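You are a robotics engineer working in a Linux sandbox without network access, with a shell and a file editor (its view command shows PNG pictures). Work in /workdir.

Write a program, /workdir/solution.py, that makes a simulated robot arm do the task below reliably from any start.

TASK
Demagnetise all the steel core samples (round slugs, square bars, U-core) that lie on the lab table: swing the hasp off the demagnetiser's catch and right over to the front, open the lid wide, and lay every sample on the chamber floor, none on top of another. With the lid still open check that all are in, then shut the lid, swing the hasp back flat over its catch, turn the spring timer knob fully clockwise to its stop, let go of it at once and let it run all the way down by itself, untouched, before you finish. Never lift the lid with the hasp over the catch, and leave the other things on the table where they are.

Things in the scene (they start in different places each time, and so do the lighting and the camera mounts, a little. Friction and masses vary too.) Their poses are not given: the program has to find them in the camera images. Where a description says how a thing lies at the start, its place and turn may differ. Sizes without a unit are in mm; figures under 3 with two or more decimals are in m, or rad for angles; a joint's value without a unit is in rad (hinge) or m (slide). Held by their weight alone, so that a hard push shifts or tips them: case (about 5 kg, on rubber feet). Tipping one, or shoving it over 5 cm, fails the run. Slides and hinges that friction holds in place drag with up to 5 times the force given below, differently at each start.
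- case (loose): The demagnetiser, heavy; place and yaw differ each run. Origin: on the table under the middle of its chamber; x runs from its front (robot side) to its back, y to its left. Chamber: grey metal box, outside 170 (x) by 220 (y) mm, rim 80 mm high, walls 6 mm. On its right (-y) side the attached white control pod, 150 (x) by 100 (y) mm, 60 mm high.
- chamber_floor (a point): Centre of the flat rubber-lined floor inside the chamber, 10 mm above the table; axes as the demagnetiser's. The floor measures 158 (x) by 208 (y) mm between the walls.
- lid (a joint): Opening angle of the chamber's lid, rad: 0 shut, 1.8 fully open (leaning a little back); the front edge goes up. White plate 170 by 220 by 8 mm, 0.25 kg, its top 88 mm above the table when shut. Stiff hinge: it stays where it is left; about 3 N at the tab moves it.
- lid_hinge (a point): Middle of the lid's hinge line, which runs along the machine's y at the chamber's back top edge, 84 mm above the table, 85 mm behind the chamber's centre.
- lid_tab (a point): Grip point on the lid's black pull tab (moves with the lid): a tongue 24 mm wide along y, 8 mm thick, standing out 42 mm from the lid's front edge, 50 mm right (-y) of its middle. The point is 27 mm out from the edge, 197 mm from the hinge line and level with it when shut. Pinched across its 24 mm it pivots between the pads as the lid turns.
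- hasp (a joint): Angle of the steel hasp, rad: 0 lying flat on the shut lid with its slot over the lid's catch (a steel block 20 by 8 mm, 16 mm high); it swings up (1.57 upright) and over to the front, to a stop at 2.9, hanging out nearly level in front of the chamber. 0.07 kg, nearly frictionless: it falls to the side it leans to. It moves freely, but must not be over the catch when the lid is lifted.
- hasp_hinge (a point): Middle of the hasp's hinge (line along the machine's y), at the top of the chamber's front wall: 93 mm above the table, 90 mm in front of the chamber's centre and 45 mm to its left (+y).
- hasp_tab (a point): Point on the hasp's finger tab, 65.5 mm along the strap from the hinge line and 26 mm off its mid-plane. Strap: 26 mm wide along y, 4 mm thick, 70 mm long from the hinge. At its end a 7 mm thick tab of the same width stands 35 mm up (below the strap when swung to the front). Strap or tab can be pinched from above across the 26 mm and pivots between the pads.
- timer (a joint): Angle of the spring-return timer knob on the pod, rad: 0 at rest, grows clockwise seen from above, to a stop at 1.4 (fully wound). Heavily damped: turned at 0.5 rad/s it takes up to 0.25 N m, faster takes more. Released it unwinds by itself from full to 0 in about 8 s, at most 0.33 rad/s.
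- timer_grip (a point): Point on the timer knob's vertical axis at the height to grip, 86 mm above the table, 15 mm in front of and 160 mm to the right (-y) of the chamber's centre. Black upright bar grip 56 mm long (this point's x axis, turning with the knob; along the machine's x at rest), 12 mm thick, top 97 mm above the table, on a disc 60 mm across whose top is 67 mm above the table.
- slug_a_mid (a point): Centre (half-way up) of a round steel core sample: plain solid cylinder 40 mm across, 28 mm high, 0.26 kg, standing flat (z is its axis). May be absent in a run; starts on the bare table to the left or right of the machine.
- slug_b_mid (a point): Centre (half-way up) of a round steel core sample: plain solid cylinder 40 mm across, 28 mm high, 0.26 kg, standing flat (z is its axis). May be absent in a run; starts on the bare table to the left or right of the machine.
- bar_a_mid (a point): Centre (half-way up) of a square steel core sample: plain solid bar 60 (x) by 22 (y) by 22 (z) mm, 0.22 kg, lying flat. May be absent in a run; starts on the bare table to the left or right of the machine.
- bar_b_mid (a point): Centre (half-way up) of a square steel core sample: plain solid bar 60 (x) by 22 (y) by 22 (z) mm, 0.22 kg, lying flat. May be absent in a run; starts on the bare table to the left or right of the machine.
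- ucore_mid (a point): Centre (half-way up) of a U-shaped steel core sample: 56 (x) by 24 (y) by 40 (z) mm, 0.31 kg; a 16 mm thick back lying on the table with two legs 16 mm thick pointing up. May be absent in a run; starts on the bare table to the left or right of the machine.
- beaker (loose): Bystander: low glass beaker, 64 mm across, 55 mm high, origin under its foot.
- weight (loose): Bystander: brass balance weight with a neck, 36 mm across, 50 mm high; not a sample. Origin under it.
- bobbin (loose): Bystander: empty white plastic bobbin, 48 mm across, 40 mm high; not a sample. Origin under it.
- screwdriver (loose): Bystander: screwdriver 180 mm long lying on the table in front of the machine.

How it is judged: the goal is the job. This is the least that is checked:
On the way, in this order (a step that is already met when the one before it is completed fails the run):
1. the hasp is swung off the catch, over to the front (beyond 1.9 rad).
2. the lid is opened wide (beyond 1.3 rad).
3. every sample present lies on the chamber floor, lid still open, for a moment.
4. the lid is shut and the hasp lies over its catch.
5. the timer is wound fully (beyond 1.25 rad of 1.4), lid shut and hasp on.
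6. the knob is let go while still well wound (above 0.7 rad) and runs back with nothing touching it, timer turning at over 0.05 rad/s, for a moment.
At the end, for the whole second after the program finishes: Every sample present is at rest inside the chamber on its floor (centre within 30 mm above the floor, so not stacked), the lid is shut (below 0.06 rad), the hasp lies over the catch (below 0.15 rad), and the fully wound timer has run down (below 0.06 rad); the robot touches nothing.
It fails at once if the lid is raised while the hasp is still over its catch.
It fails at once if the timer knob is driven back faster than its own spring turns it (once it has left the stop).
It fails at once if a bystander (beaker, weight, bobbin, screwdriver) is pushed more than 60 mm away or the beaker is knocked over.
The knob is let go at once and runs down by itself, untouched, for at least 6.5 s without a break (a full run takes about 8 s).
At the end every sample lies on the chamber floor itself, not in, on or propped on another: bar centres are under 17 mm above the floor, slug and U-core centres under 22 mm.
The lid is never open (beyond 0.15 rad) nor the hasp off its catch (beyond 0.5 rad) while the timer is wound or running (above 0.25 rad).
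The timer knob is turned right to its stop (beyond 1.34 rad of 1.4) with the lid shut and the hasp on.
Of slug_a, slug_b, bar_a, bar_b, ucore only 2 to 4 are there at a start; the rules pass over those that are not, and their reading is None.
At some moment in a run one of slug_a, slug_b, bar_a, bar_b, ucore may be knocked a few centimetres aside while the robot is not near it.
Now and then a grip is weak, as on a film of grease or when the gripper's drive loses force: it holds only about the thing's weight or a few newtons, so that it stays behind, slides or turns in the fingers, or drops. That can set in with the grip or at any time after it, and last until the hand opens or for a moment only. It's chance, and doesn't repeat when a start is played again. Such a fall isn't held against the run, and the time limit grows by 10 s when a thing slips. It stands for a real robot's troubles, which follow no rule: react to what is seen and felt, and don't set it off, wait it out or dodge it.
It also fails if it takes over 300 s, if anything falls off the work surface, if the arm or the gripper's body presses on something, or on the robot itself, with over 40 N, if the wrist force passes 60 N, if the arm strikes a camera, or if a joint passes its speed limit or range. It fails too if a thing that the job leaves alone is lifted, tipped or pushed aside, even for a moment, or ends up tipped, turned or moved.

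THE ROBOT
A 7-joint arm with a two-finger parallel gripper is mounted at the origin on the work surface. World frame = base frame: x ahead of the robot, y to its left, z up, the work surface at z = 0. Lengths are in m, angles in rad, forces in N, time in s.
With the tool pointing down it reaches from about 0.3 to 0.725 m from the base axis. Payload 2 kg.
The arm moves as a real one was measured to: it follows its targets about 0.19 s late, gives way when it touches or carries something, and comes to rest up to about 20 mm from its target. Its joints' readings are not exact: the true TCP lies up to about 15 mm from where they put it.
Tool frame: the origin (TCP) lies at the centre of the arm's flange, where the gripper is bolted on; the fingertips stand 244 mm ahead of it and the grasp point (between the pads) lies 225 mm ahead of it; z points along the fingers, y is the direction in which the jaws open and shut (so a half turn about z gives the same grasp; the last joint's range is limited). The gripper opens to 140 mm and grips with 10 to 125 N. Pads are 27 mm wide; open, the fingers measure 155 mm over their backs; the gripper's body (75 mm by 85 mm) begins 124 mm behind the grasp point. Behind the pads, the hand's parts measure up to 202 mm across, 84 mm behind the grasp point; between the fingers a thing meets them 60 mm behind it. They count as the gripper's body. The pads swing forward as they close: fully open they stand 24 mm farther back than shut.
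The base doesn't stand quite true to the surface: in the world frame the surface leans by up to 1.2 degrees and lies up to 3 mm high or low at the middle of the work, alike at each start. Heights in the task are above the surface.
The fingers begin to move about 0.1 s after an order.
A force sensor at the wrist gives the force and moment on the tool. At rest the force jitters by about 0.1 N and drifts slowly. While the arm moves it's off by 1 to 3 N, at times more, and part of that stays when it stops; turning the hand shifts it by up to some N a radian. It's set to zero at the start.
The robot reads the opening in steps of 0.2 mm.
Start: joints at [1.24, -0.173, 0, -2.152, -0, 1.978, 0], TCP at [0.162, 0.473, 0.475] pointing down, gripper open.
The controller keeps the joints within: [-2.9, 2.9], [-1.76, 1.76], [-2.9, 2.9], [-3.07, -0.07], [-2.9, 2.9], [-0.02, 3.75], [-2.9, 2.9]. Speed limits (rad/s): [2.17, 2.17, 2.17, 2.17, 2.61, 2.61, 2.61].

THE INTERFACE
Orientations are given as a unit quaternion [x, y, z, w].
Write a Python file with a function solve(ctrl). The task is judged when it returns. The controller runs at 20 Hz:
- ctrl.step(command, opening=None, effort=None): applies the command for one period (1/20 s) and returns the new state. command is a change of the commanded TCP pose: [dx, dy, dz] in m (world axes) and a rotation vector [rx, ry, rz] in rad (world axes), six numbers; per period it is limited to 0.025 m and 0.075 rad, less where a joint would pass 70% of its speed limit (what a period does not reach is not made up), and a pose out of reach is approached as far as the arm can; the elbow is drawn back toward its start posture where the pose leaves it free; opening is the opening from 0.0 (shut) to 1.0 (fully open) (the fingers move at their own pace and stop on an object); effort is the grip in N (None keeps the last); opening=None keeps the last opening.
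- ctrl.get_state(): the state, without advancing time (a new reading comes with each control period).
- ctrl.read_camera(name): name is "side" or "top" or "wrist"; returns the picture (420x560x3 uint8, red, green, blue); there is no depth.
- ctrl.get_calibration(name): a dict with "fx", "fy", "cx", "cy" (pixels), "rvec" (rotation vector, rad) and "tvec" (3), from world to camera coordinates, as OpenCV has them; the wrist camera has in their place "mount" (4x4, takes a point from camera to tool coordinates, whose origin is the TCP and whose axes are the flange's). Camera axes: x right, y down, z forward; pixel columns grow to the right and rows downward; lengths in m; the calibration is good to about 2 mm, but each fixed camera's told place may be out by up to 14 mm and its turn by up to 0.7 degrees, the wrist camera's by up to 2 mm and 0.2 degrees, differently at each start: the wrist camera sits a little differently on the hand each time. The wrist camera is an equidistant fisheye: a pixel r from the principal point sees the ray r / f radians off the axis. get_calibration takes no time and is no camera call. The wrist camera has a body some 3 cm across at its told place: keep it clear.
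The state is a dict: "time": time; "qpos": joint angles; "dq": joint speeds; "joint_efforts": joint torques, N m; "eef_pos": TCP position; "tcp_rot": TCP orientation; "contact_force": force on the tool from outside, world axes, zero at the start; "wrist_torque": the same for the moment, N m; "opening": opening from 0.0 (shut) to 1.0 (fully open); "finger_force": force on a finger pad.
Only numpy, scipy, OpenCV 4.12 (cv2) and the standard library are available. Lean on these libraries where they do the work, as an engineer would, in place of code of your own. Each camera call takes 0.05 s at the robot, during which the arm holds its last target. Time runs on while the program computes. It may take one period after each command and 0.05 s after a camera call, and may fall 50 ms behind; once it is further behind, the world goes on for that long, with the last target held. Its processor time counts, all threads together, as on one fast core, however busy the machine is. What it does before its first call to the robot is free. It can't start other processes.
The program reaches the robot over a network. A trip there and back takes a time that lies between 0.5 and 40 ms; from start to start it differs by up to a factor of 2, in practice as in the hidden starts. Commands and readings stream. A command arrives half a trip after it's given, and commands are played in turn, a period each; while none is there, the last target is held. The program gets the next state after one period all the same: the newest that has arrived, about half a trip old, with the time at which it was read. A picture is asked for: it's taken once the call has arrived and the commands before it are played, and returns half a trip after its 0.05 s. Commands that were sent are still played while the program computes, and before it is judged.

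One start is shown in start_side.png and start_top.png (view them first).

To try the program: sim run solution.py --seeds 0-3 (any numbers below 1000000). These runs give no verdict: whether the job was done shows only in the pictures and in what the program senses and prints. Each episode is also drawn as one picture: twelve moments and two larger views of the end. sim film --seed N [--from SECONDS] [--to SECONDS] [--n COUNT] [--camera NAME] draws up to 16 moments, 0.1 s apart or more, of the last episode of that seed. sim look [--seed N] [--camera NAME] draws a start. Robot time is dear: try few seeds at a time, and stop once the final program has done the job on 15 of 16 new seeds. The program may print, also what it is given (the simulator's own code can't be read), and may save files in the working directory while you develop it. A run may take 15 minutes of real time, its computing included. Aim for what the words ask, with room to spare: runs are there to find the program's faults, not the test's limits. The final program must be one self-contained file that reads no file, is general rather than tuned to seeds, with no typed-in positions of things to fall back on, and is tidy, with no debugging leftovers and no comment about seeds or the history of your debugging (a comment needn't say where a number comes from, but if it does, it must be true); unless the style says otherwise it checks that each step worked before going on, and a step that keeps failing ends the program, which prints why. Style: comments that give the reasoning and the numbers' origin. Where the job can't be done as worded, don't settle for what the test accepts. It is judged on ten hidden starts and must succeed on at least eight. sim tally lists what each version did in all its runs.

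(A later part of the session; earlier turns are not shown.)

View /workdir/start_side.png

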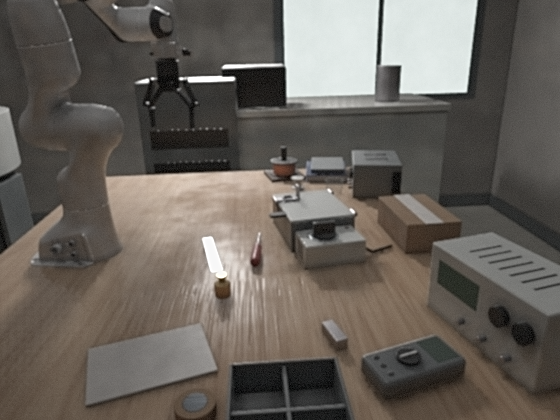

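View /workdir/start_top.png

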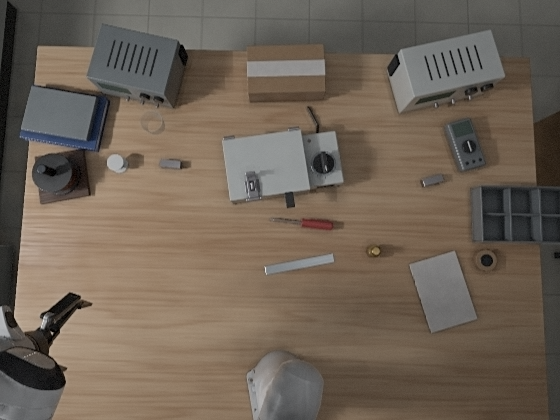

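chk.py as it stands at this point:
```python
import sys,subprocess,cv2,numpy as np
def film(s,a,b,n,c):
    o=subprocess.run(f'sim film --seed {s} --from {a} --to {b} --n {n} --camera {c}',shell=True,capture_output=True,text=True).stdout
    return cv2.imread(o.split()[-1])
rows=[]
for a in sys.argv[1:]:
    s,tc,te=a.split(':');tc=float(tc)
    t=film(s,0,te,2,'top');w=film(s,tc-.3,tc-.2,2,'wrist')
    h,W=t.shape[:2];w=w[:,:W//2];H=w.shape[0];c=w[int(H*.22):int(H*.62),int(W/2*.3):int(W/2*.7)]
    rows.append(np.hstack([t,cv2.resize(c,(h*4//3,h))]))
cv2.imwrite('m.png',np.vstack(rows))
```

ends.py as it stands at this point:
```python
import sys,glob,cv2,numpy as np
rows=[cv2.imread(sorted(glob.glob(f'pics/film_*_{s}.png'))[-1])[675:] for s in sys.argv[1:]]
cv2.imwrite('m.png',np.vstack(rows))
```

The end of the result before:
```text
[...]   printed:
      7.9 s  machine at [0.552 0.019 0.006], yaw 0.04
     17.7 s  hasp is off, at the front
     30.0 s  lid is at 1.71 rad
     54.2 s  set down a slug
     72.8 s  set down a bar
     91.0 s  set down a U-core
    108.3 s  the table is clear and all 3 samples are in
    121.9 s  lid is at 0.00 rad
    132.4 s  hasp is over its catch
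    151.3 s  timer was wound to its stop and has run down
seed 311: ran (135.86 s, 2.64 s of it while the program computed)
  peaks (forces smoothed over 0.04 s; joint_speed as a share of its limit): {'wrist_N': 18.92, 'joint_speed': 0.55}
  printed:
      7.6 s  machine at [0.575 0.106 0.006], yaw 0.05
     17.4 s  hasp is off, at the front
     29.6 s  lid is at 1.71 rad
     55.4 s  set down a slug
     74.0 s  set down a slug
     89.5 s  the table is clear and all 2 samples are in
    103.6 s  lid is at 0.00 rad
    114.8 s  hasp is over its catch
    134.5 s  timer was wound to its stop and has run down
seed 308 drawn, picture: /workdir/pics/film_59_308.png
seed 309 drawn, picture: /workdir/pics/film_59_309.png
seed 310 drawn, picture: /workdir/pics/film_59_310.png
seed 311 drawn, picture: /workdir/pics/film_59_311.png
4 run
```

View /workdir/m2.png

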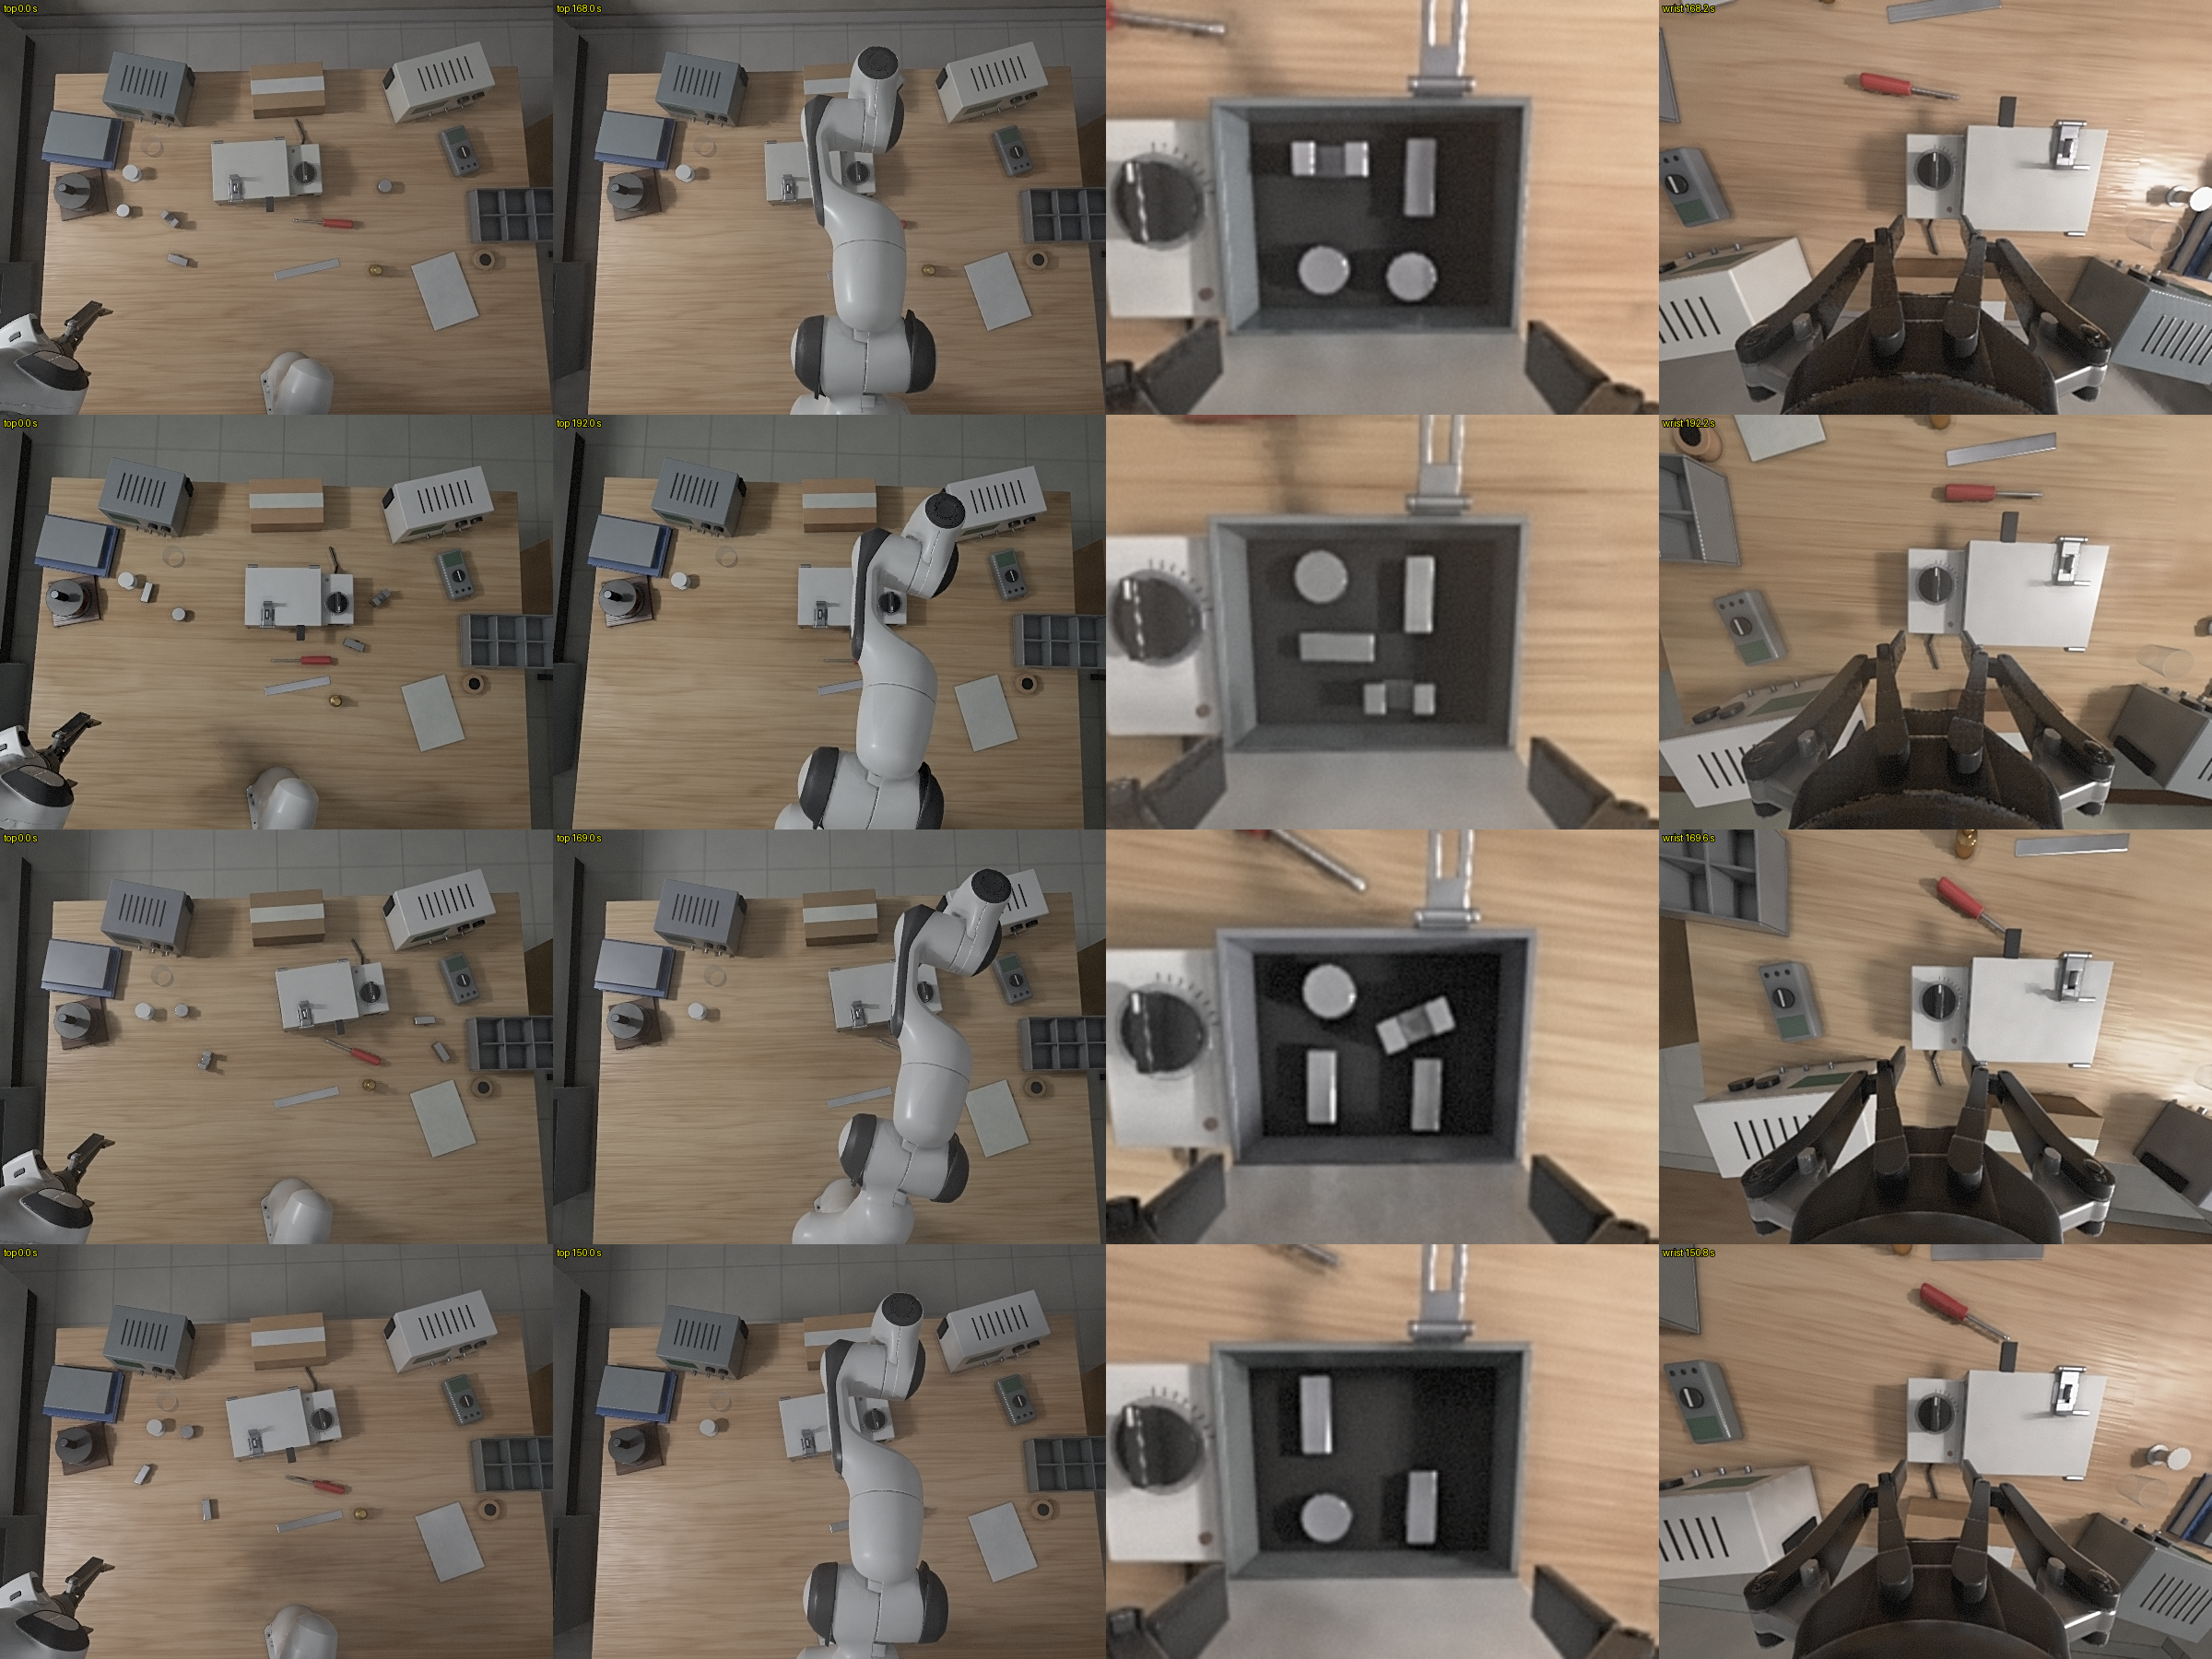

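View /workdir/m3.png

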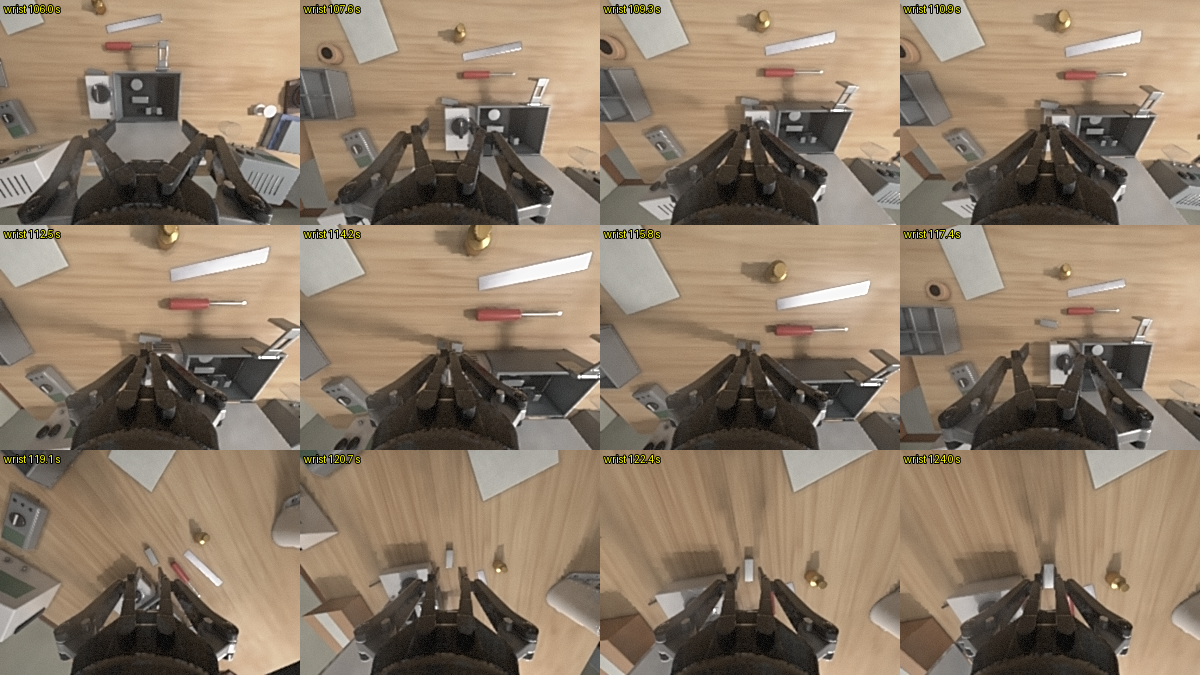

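```bash
cd /workdir && cat > both.sh <<'E'
python3 chk.py "$@"; cp m.png m2.png; python3 ends.py $(for a in "$@"; do echo ${a%%:*}; done); python3 -c "
import cv2,numpy as np
e=cv2.imread('m.png')[:,:600];cv2.imwrite('m2.png',np.hstack([cv2.imread('m2.png'),e]))"
E
bash both.sh 308:123.1:167 309:123.9:169 310:108.3:152 311:89.5:135; sim run solution.py --seeds 312-315
```

View /workdir/m2.png

```text
seed 312: ran (170.67 s, 3.48 s of it while the program computed)
  peaks (forces smoothed over 0.04 s; joint_speed as a share of its limit): {'wrist_N': 14.25, 'joint_speed': 0.59}
  printed:
      8.4 s  machine at [ 0.62  -0.098  0.007], yaw -0.19
     18.3 s  hasp is off, at the front
     30.8 s  lid is at 1.69 rad
     52.4 s  set down a U-core
     72.0 s  set down a bar
     90.2 s  set down a slug
    108.4 s  set down a bar
    124.4 s  the table is clear and all 4 samples are in
    138.3 s  lid is at 0.00 rad
    149.0 s  hasp is over its catch
    169.3 s  timer was wound to its stop and has run down
seed 313: ran (147.41 s, 3.41 s of it while the program computed)
  peaks (forces smoothed over 0.04 s; joint_speed as a share of its limit): {'wrist_N': 20.55, 'joint_speed': 0.57}
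  printed:
      7.8 s  machine at [0.597 0.088 0.008], yaw -0.05
     17.6 s  hasp is off, at the front
     29.8 s  lid is at 1.69 rad
     51.8 s  set down a U-core
     68.2 s  set down a slug
     86.5 s  set down a bar
    102.3 s  the table is clear and all 3 samples are in
    116.6 s  lid is at 0.00 rad
    127.3 s  hasp is over its catch
    146.1 s  timer was wound to its stop and has run down
seed 314: ran (149.35 s, 2.57 s of it while the program computed)
  peaks (forces smoothed over 0.04 s; joint_speed as a share of its limit): {'wrist_N': 17.18, 'joint_speed': 0.57}
  printed:
      8.1 s  machine at [ 0.614 -0.003  0.008], yaw 0.00
     17.9 s  hasp is off, at the front
     30.2 s  lid is at 1.71 rad
     53.1 s  set down a bar
     69.8 s  set down a slug
     88.0 s  set down a U-core
    103.5 s  the table is clear and all 3 samples are in
    117.5 s  lid is at 0.00 rad
    128.8 s  hasp is over its catch
    148.0 s  timer was wound to its stop and has run down
seed 315: ran (182.47 s, 4.42 s of it while the program computed)
  peaks (forces smoothed over 0.04 s; joint_speed as a share of its limit): {'wrist_N': 13.86, 'joint_speed': 0.58}
  printed:
      7.8 s  machine at [0.622 0.089 0.007], yaw 0.06
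     17.8 s  hasp is off, at the front
     30.2 s  lid is at 1.71 rad
     51.7 s  set down a slug
     71.8 s  set down a U-core
     89.3 s  set down a slug
    121.7 s  set down a bar
    137.6 s  the table is clear and all 4 samples are in
    151.4 s  lid is at 0.00 rad
    162.1 s  hasp is over its catch
    181.2 s  timer was wound to its stop and has run down
seed 312 drawn, picture: /workdir/pics/film_63_312.png
seed 313 drawn, picture: /workdir/pics/film_63_313.png
seed 314 drawn, picture: /workdir/pics/film_63_314.png
seed 315 drawn, picture: /workdir/pics/film_63_315.png
4 run
```

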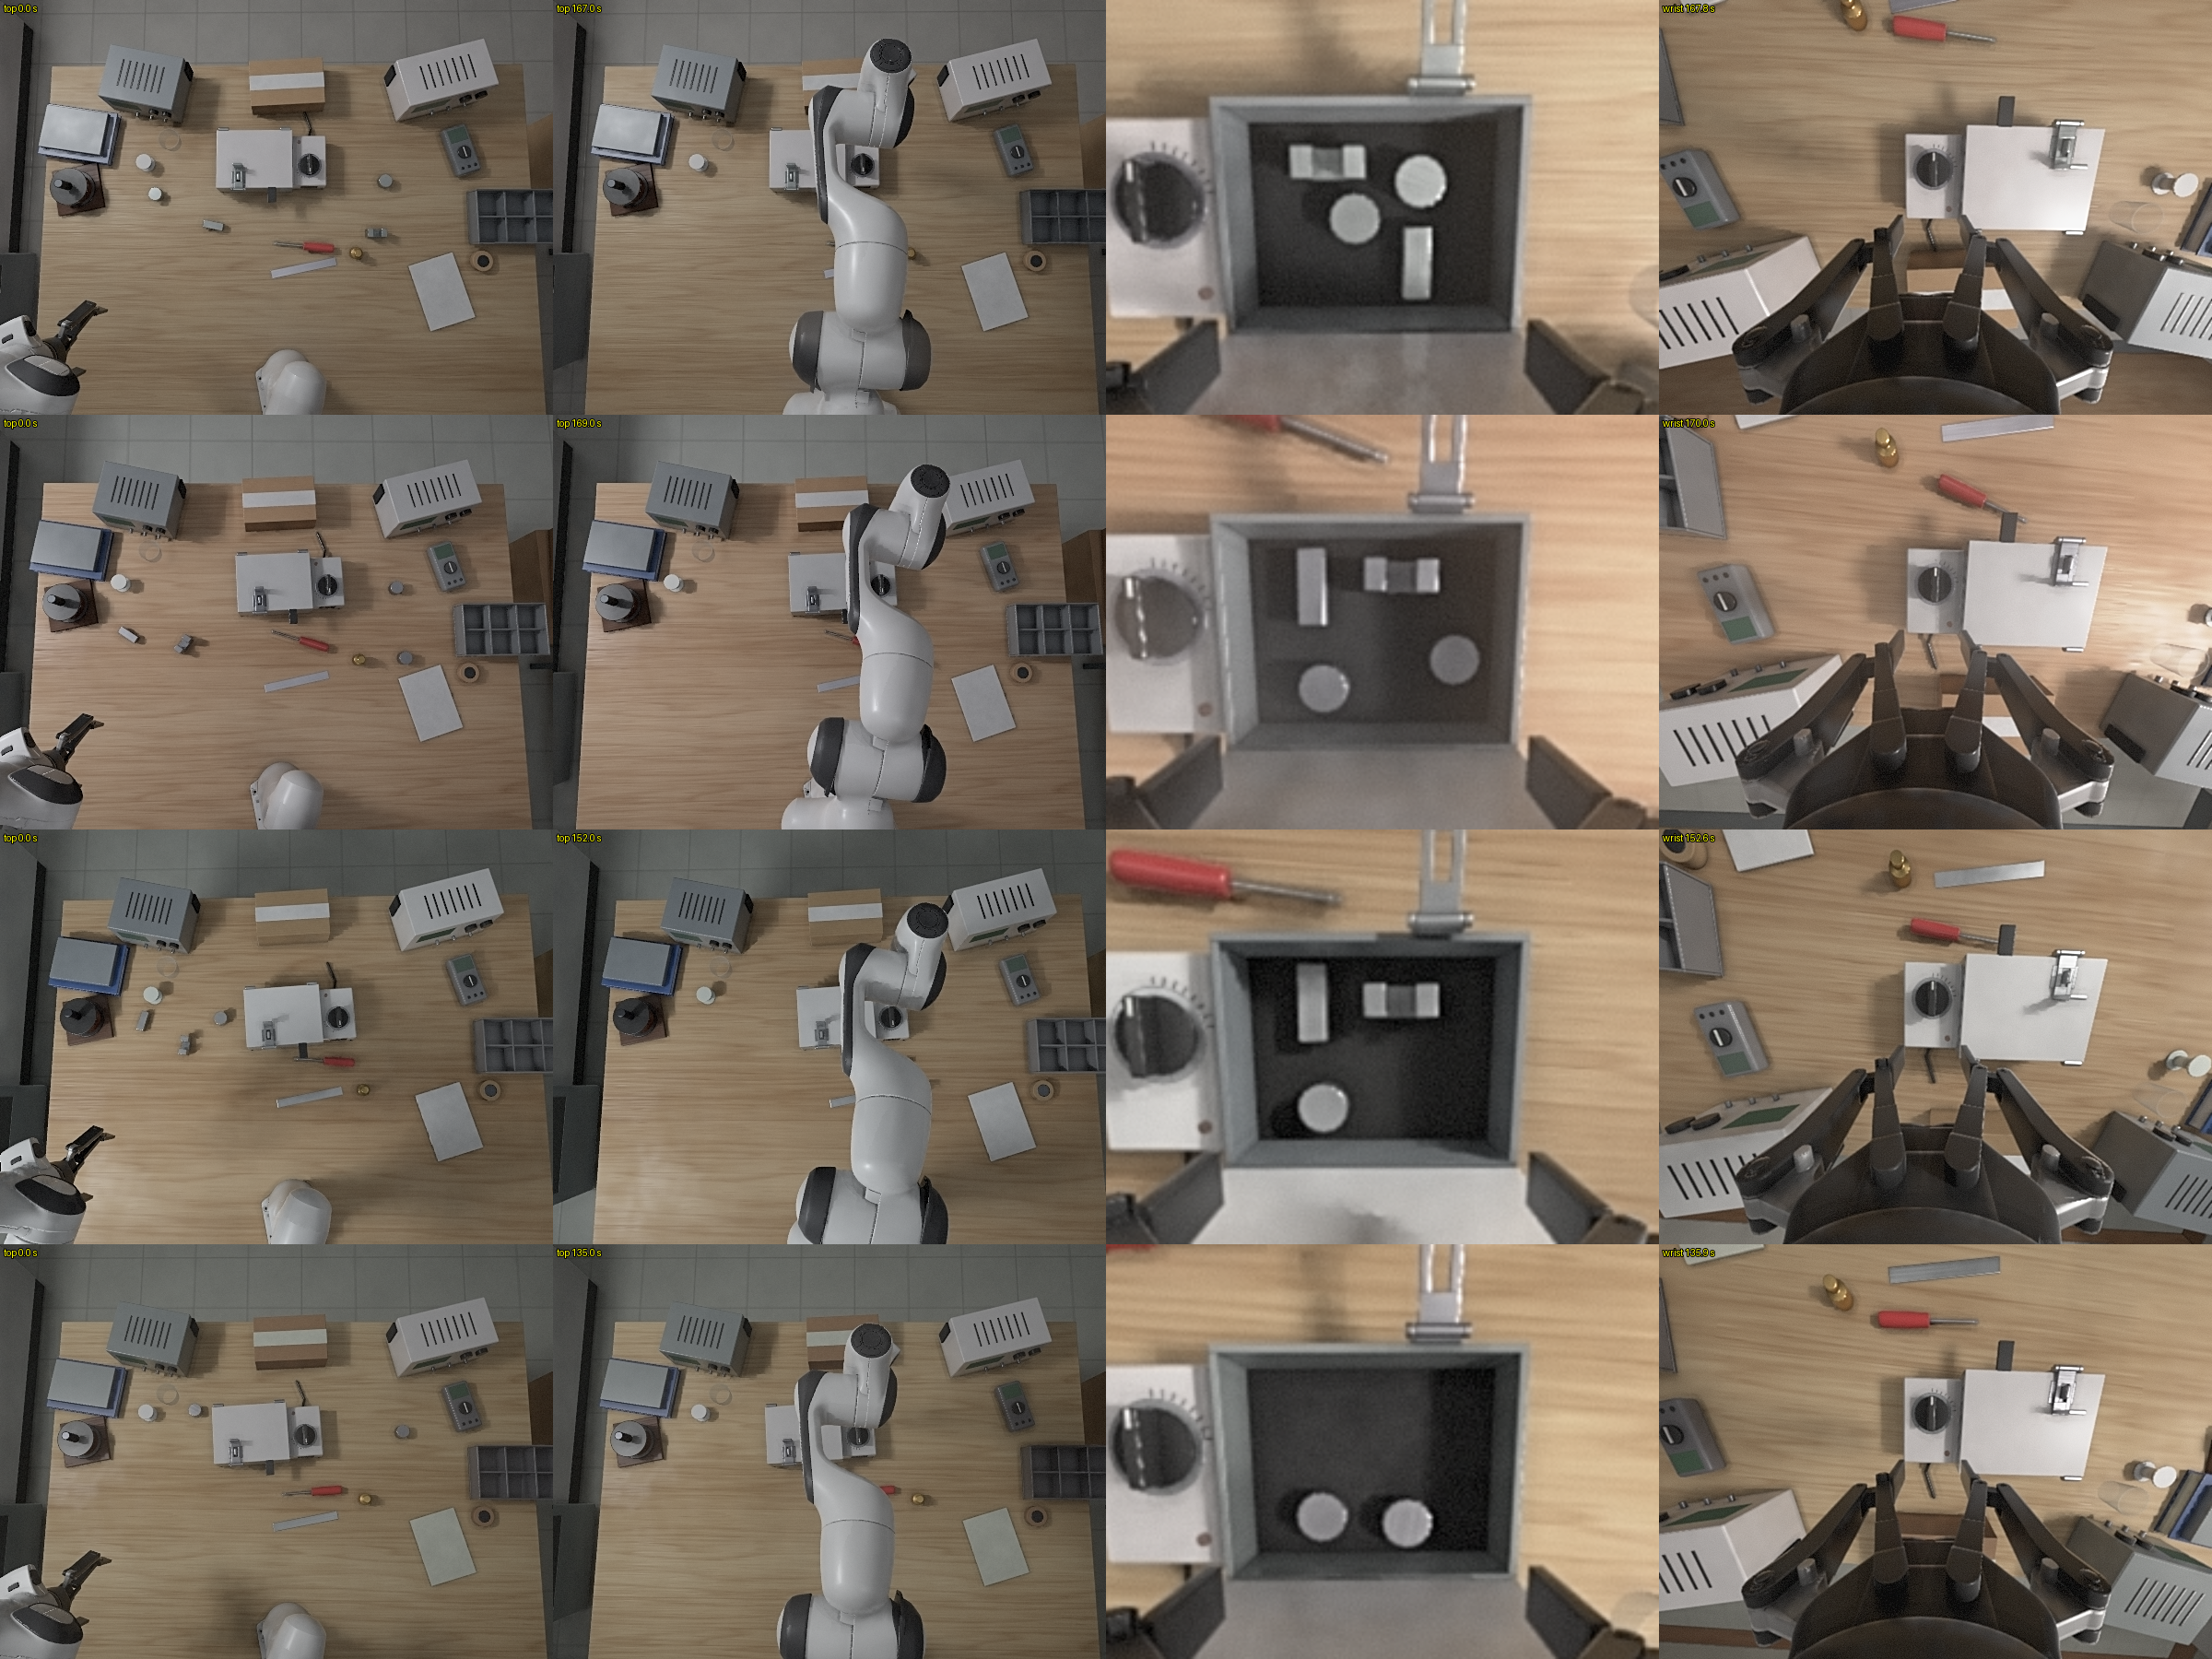

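```bash
cd /workdir && bash both.sh 312:124.4:170 313:102.3:147 314:103.5:149 315:137.6:182; md5sum solution.py; wc -l solution.py; sim tally | tail -40
```

View /workdir/m2.png

```text
8223e4ff06cca6e46272adb12259d2e4  solution.py
1605 solution.py
versions 1-9: 23 runs
version 10, run.py: 6 runs, on seeds 100-105; peak wrist force 18 N, highest fall 0 mm, largest shift of a thing to be left alone 0 mm
version 11, runi.py: 1 runs, on seeds 4; peak wrist force 11 N, highest fall 0 mm, largest shift of a thing to be left alone 0 mm
version 12, runi.py: 1 runs, on seeds 4; peak wrist force 11 N, highest fall 0 mm, largest shift of a thing to be left alone 0 mm
version 13, runi.py: 1 runs, on seeds 4; peak wrist force 12 N, highest fall 0 mm, largest shift of a thing to be left alone 0 mm
version 14, runi2.py: 2 runs, on seeds 4,11; peak wrist force 18 N, highest fall 6 mm, largest shift of a thing to be left alone 0 mm
version 15, solution.py: 8 runs, on seeds 200-207; peak wrist force 20 N, highest fall 0 mm, largest shift of a thing to be left alone 0 mm
version 16, r2.py: 1 runs, on seeds 201; peak wrist force 16 N, highest fall 0 mm, largest shift of a thing to be left alone 0 mm
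version 17, r2.py: 1 runs, on seeds 201; peak wrist force 17 N, highest fall 0 mm, largest shift of a thing to be left alone 0 mm
version 18, r2.py: 1 runs, on seeds 204; peak wrist force 17 N, highest fall 4 mm, largest shift of a thing to be left alone 0 mm
version 19, r2.py: 1 runs, on seeds 204; peak wrist force 17 N, highest fall 25 mm, largest shift of a thing to be left alone 0 mm
version 20, r2.py: 1 runs, on seeds 202; peak wrist force 17 N, highest fall 60 mm, largest shift of a thing to be left alone 0 mm
version 21, solution.py as it stands: 16 runs, on seeds 300-315; peak wrist force 21 N, highest fall 0 mm, largest shift of a thing to be left alone 0 mm
```

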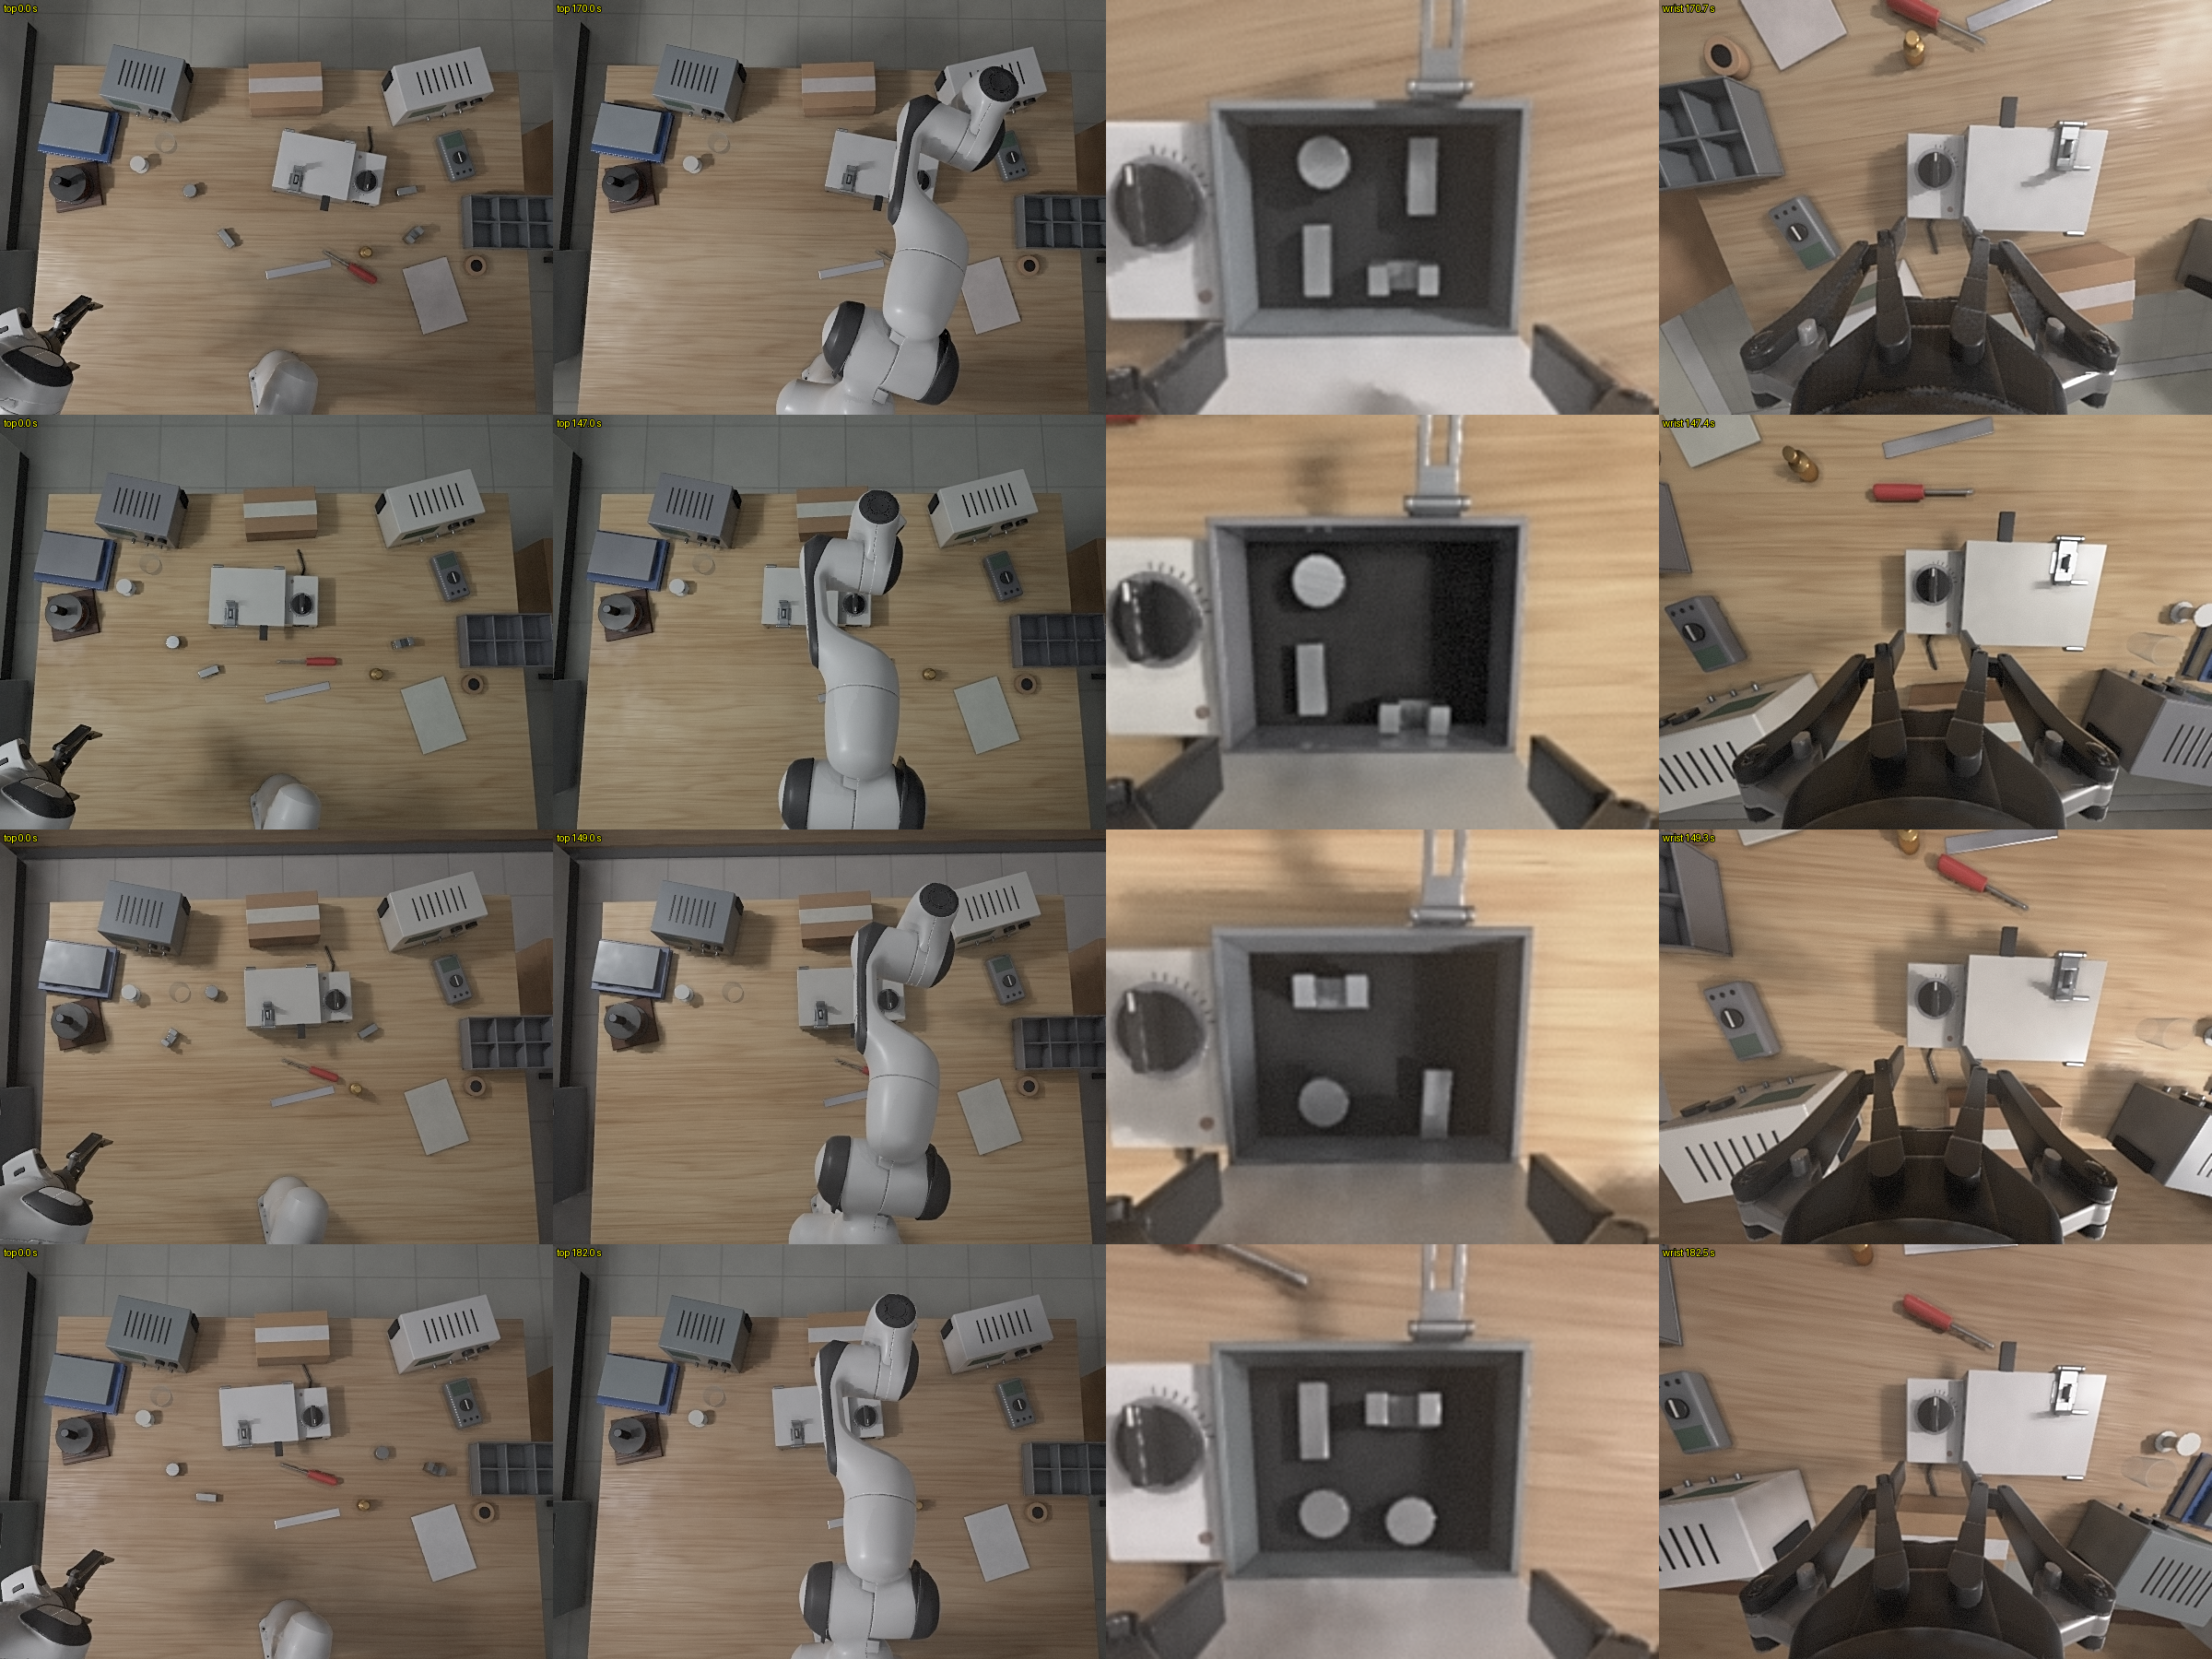

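```bash
cd /workdir && sim film --seed 315 --from 91 --to 113 --n 16 --camera wrist | awk '{print $NF}' | xargs -I{} cp {} m3.png
```

View /workdir/m3.png

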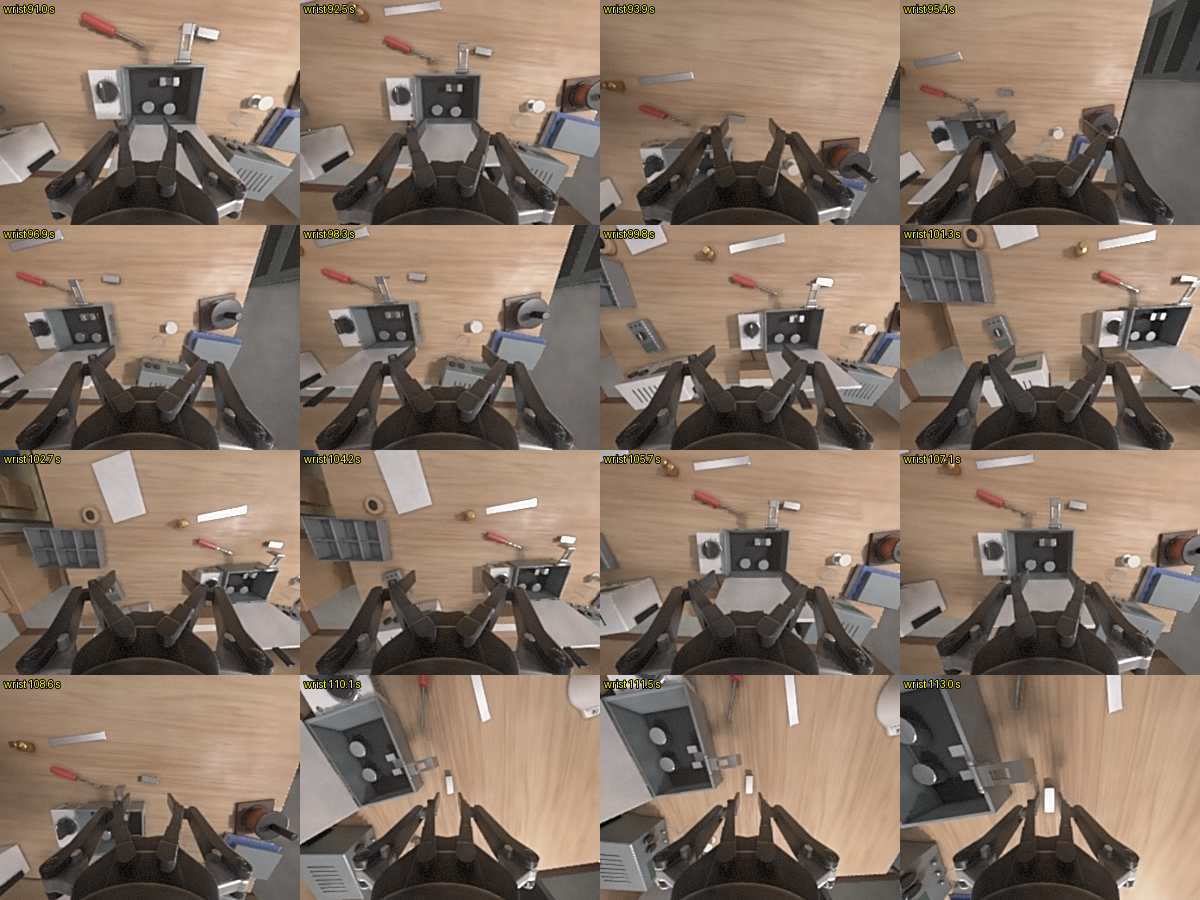

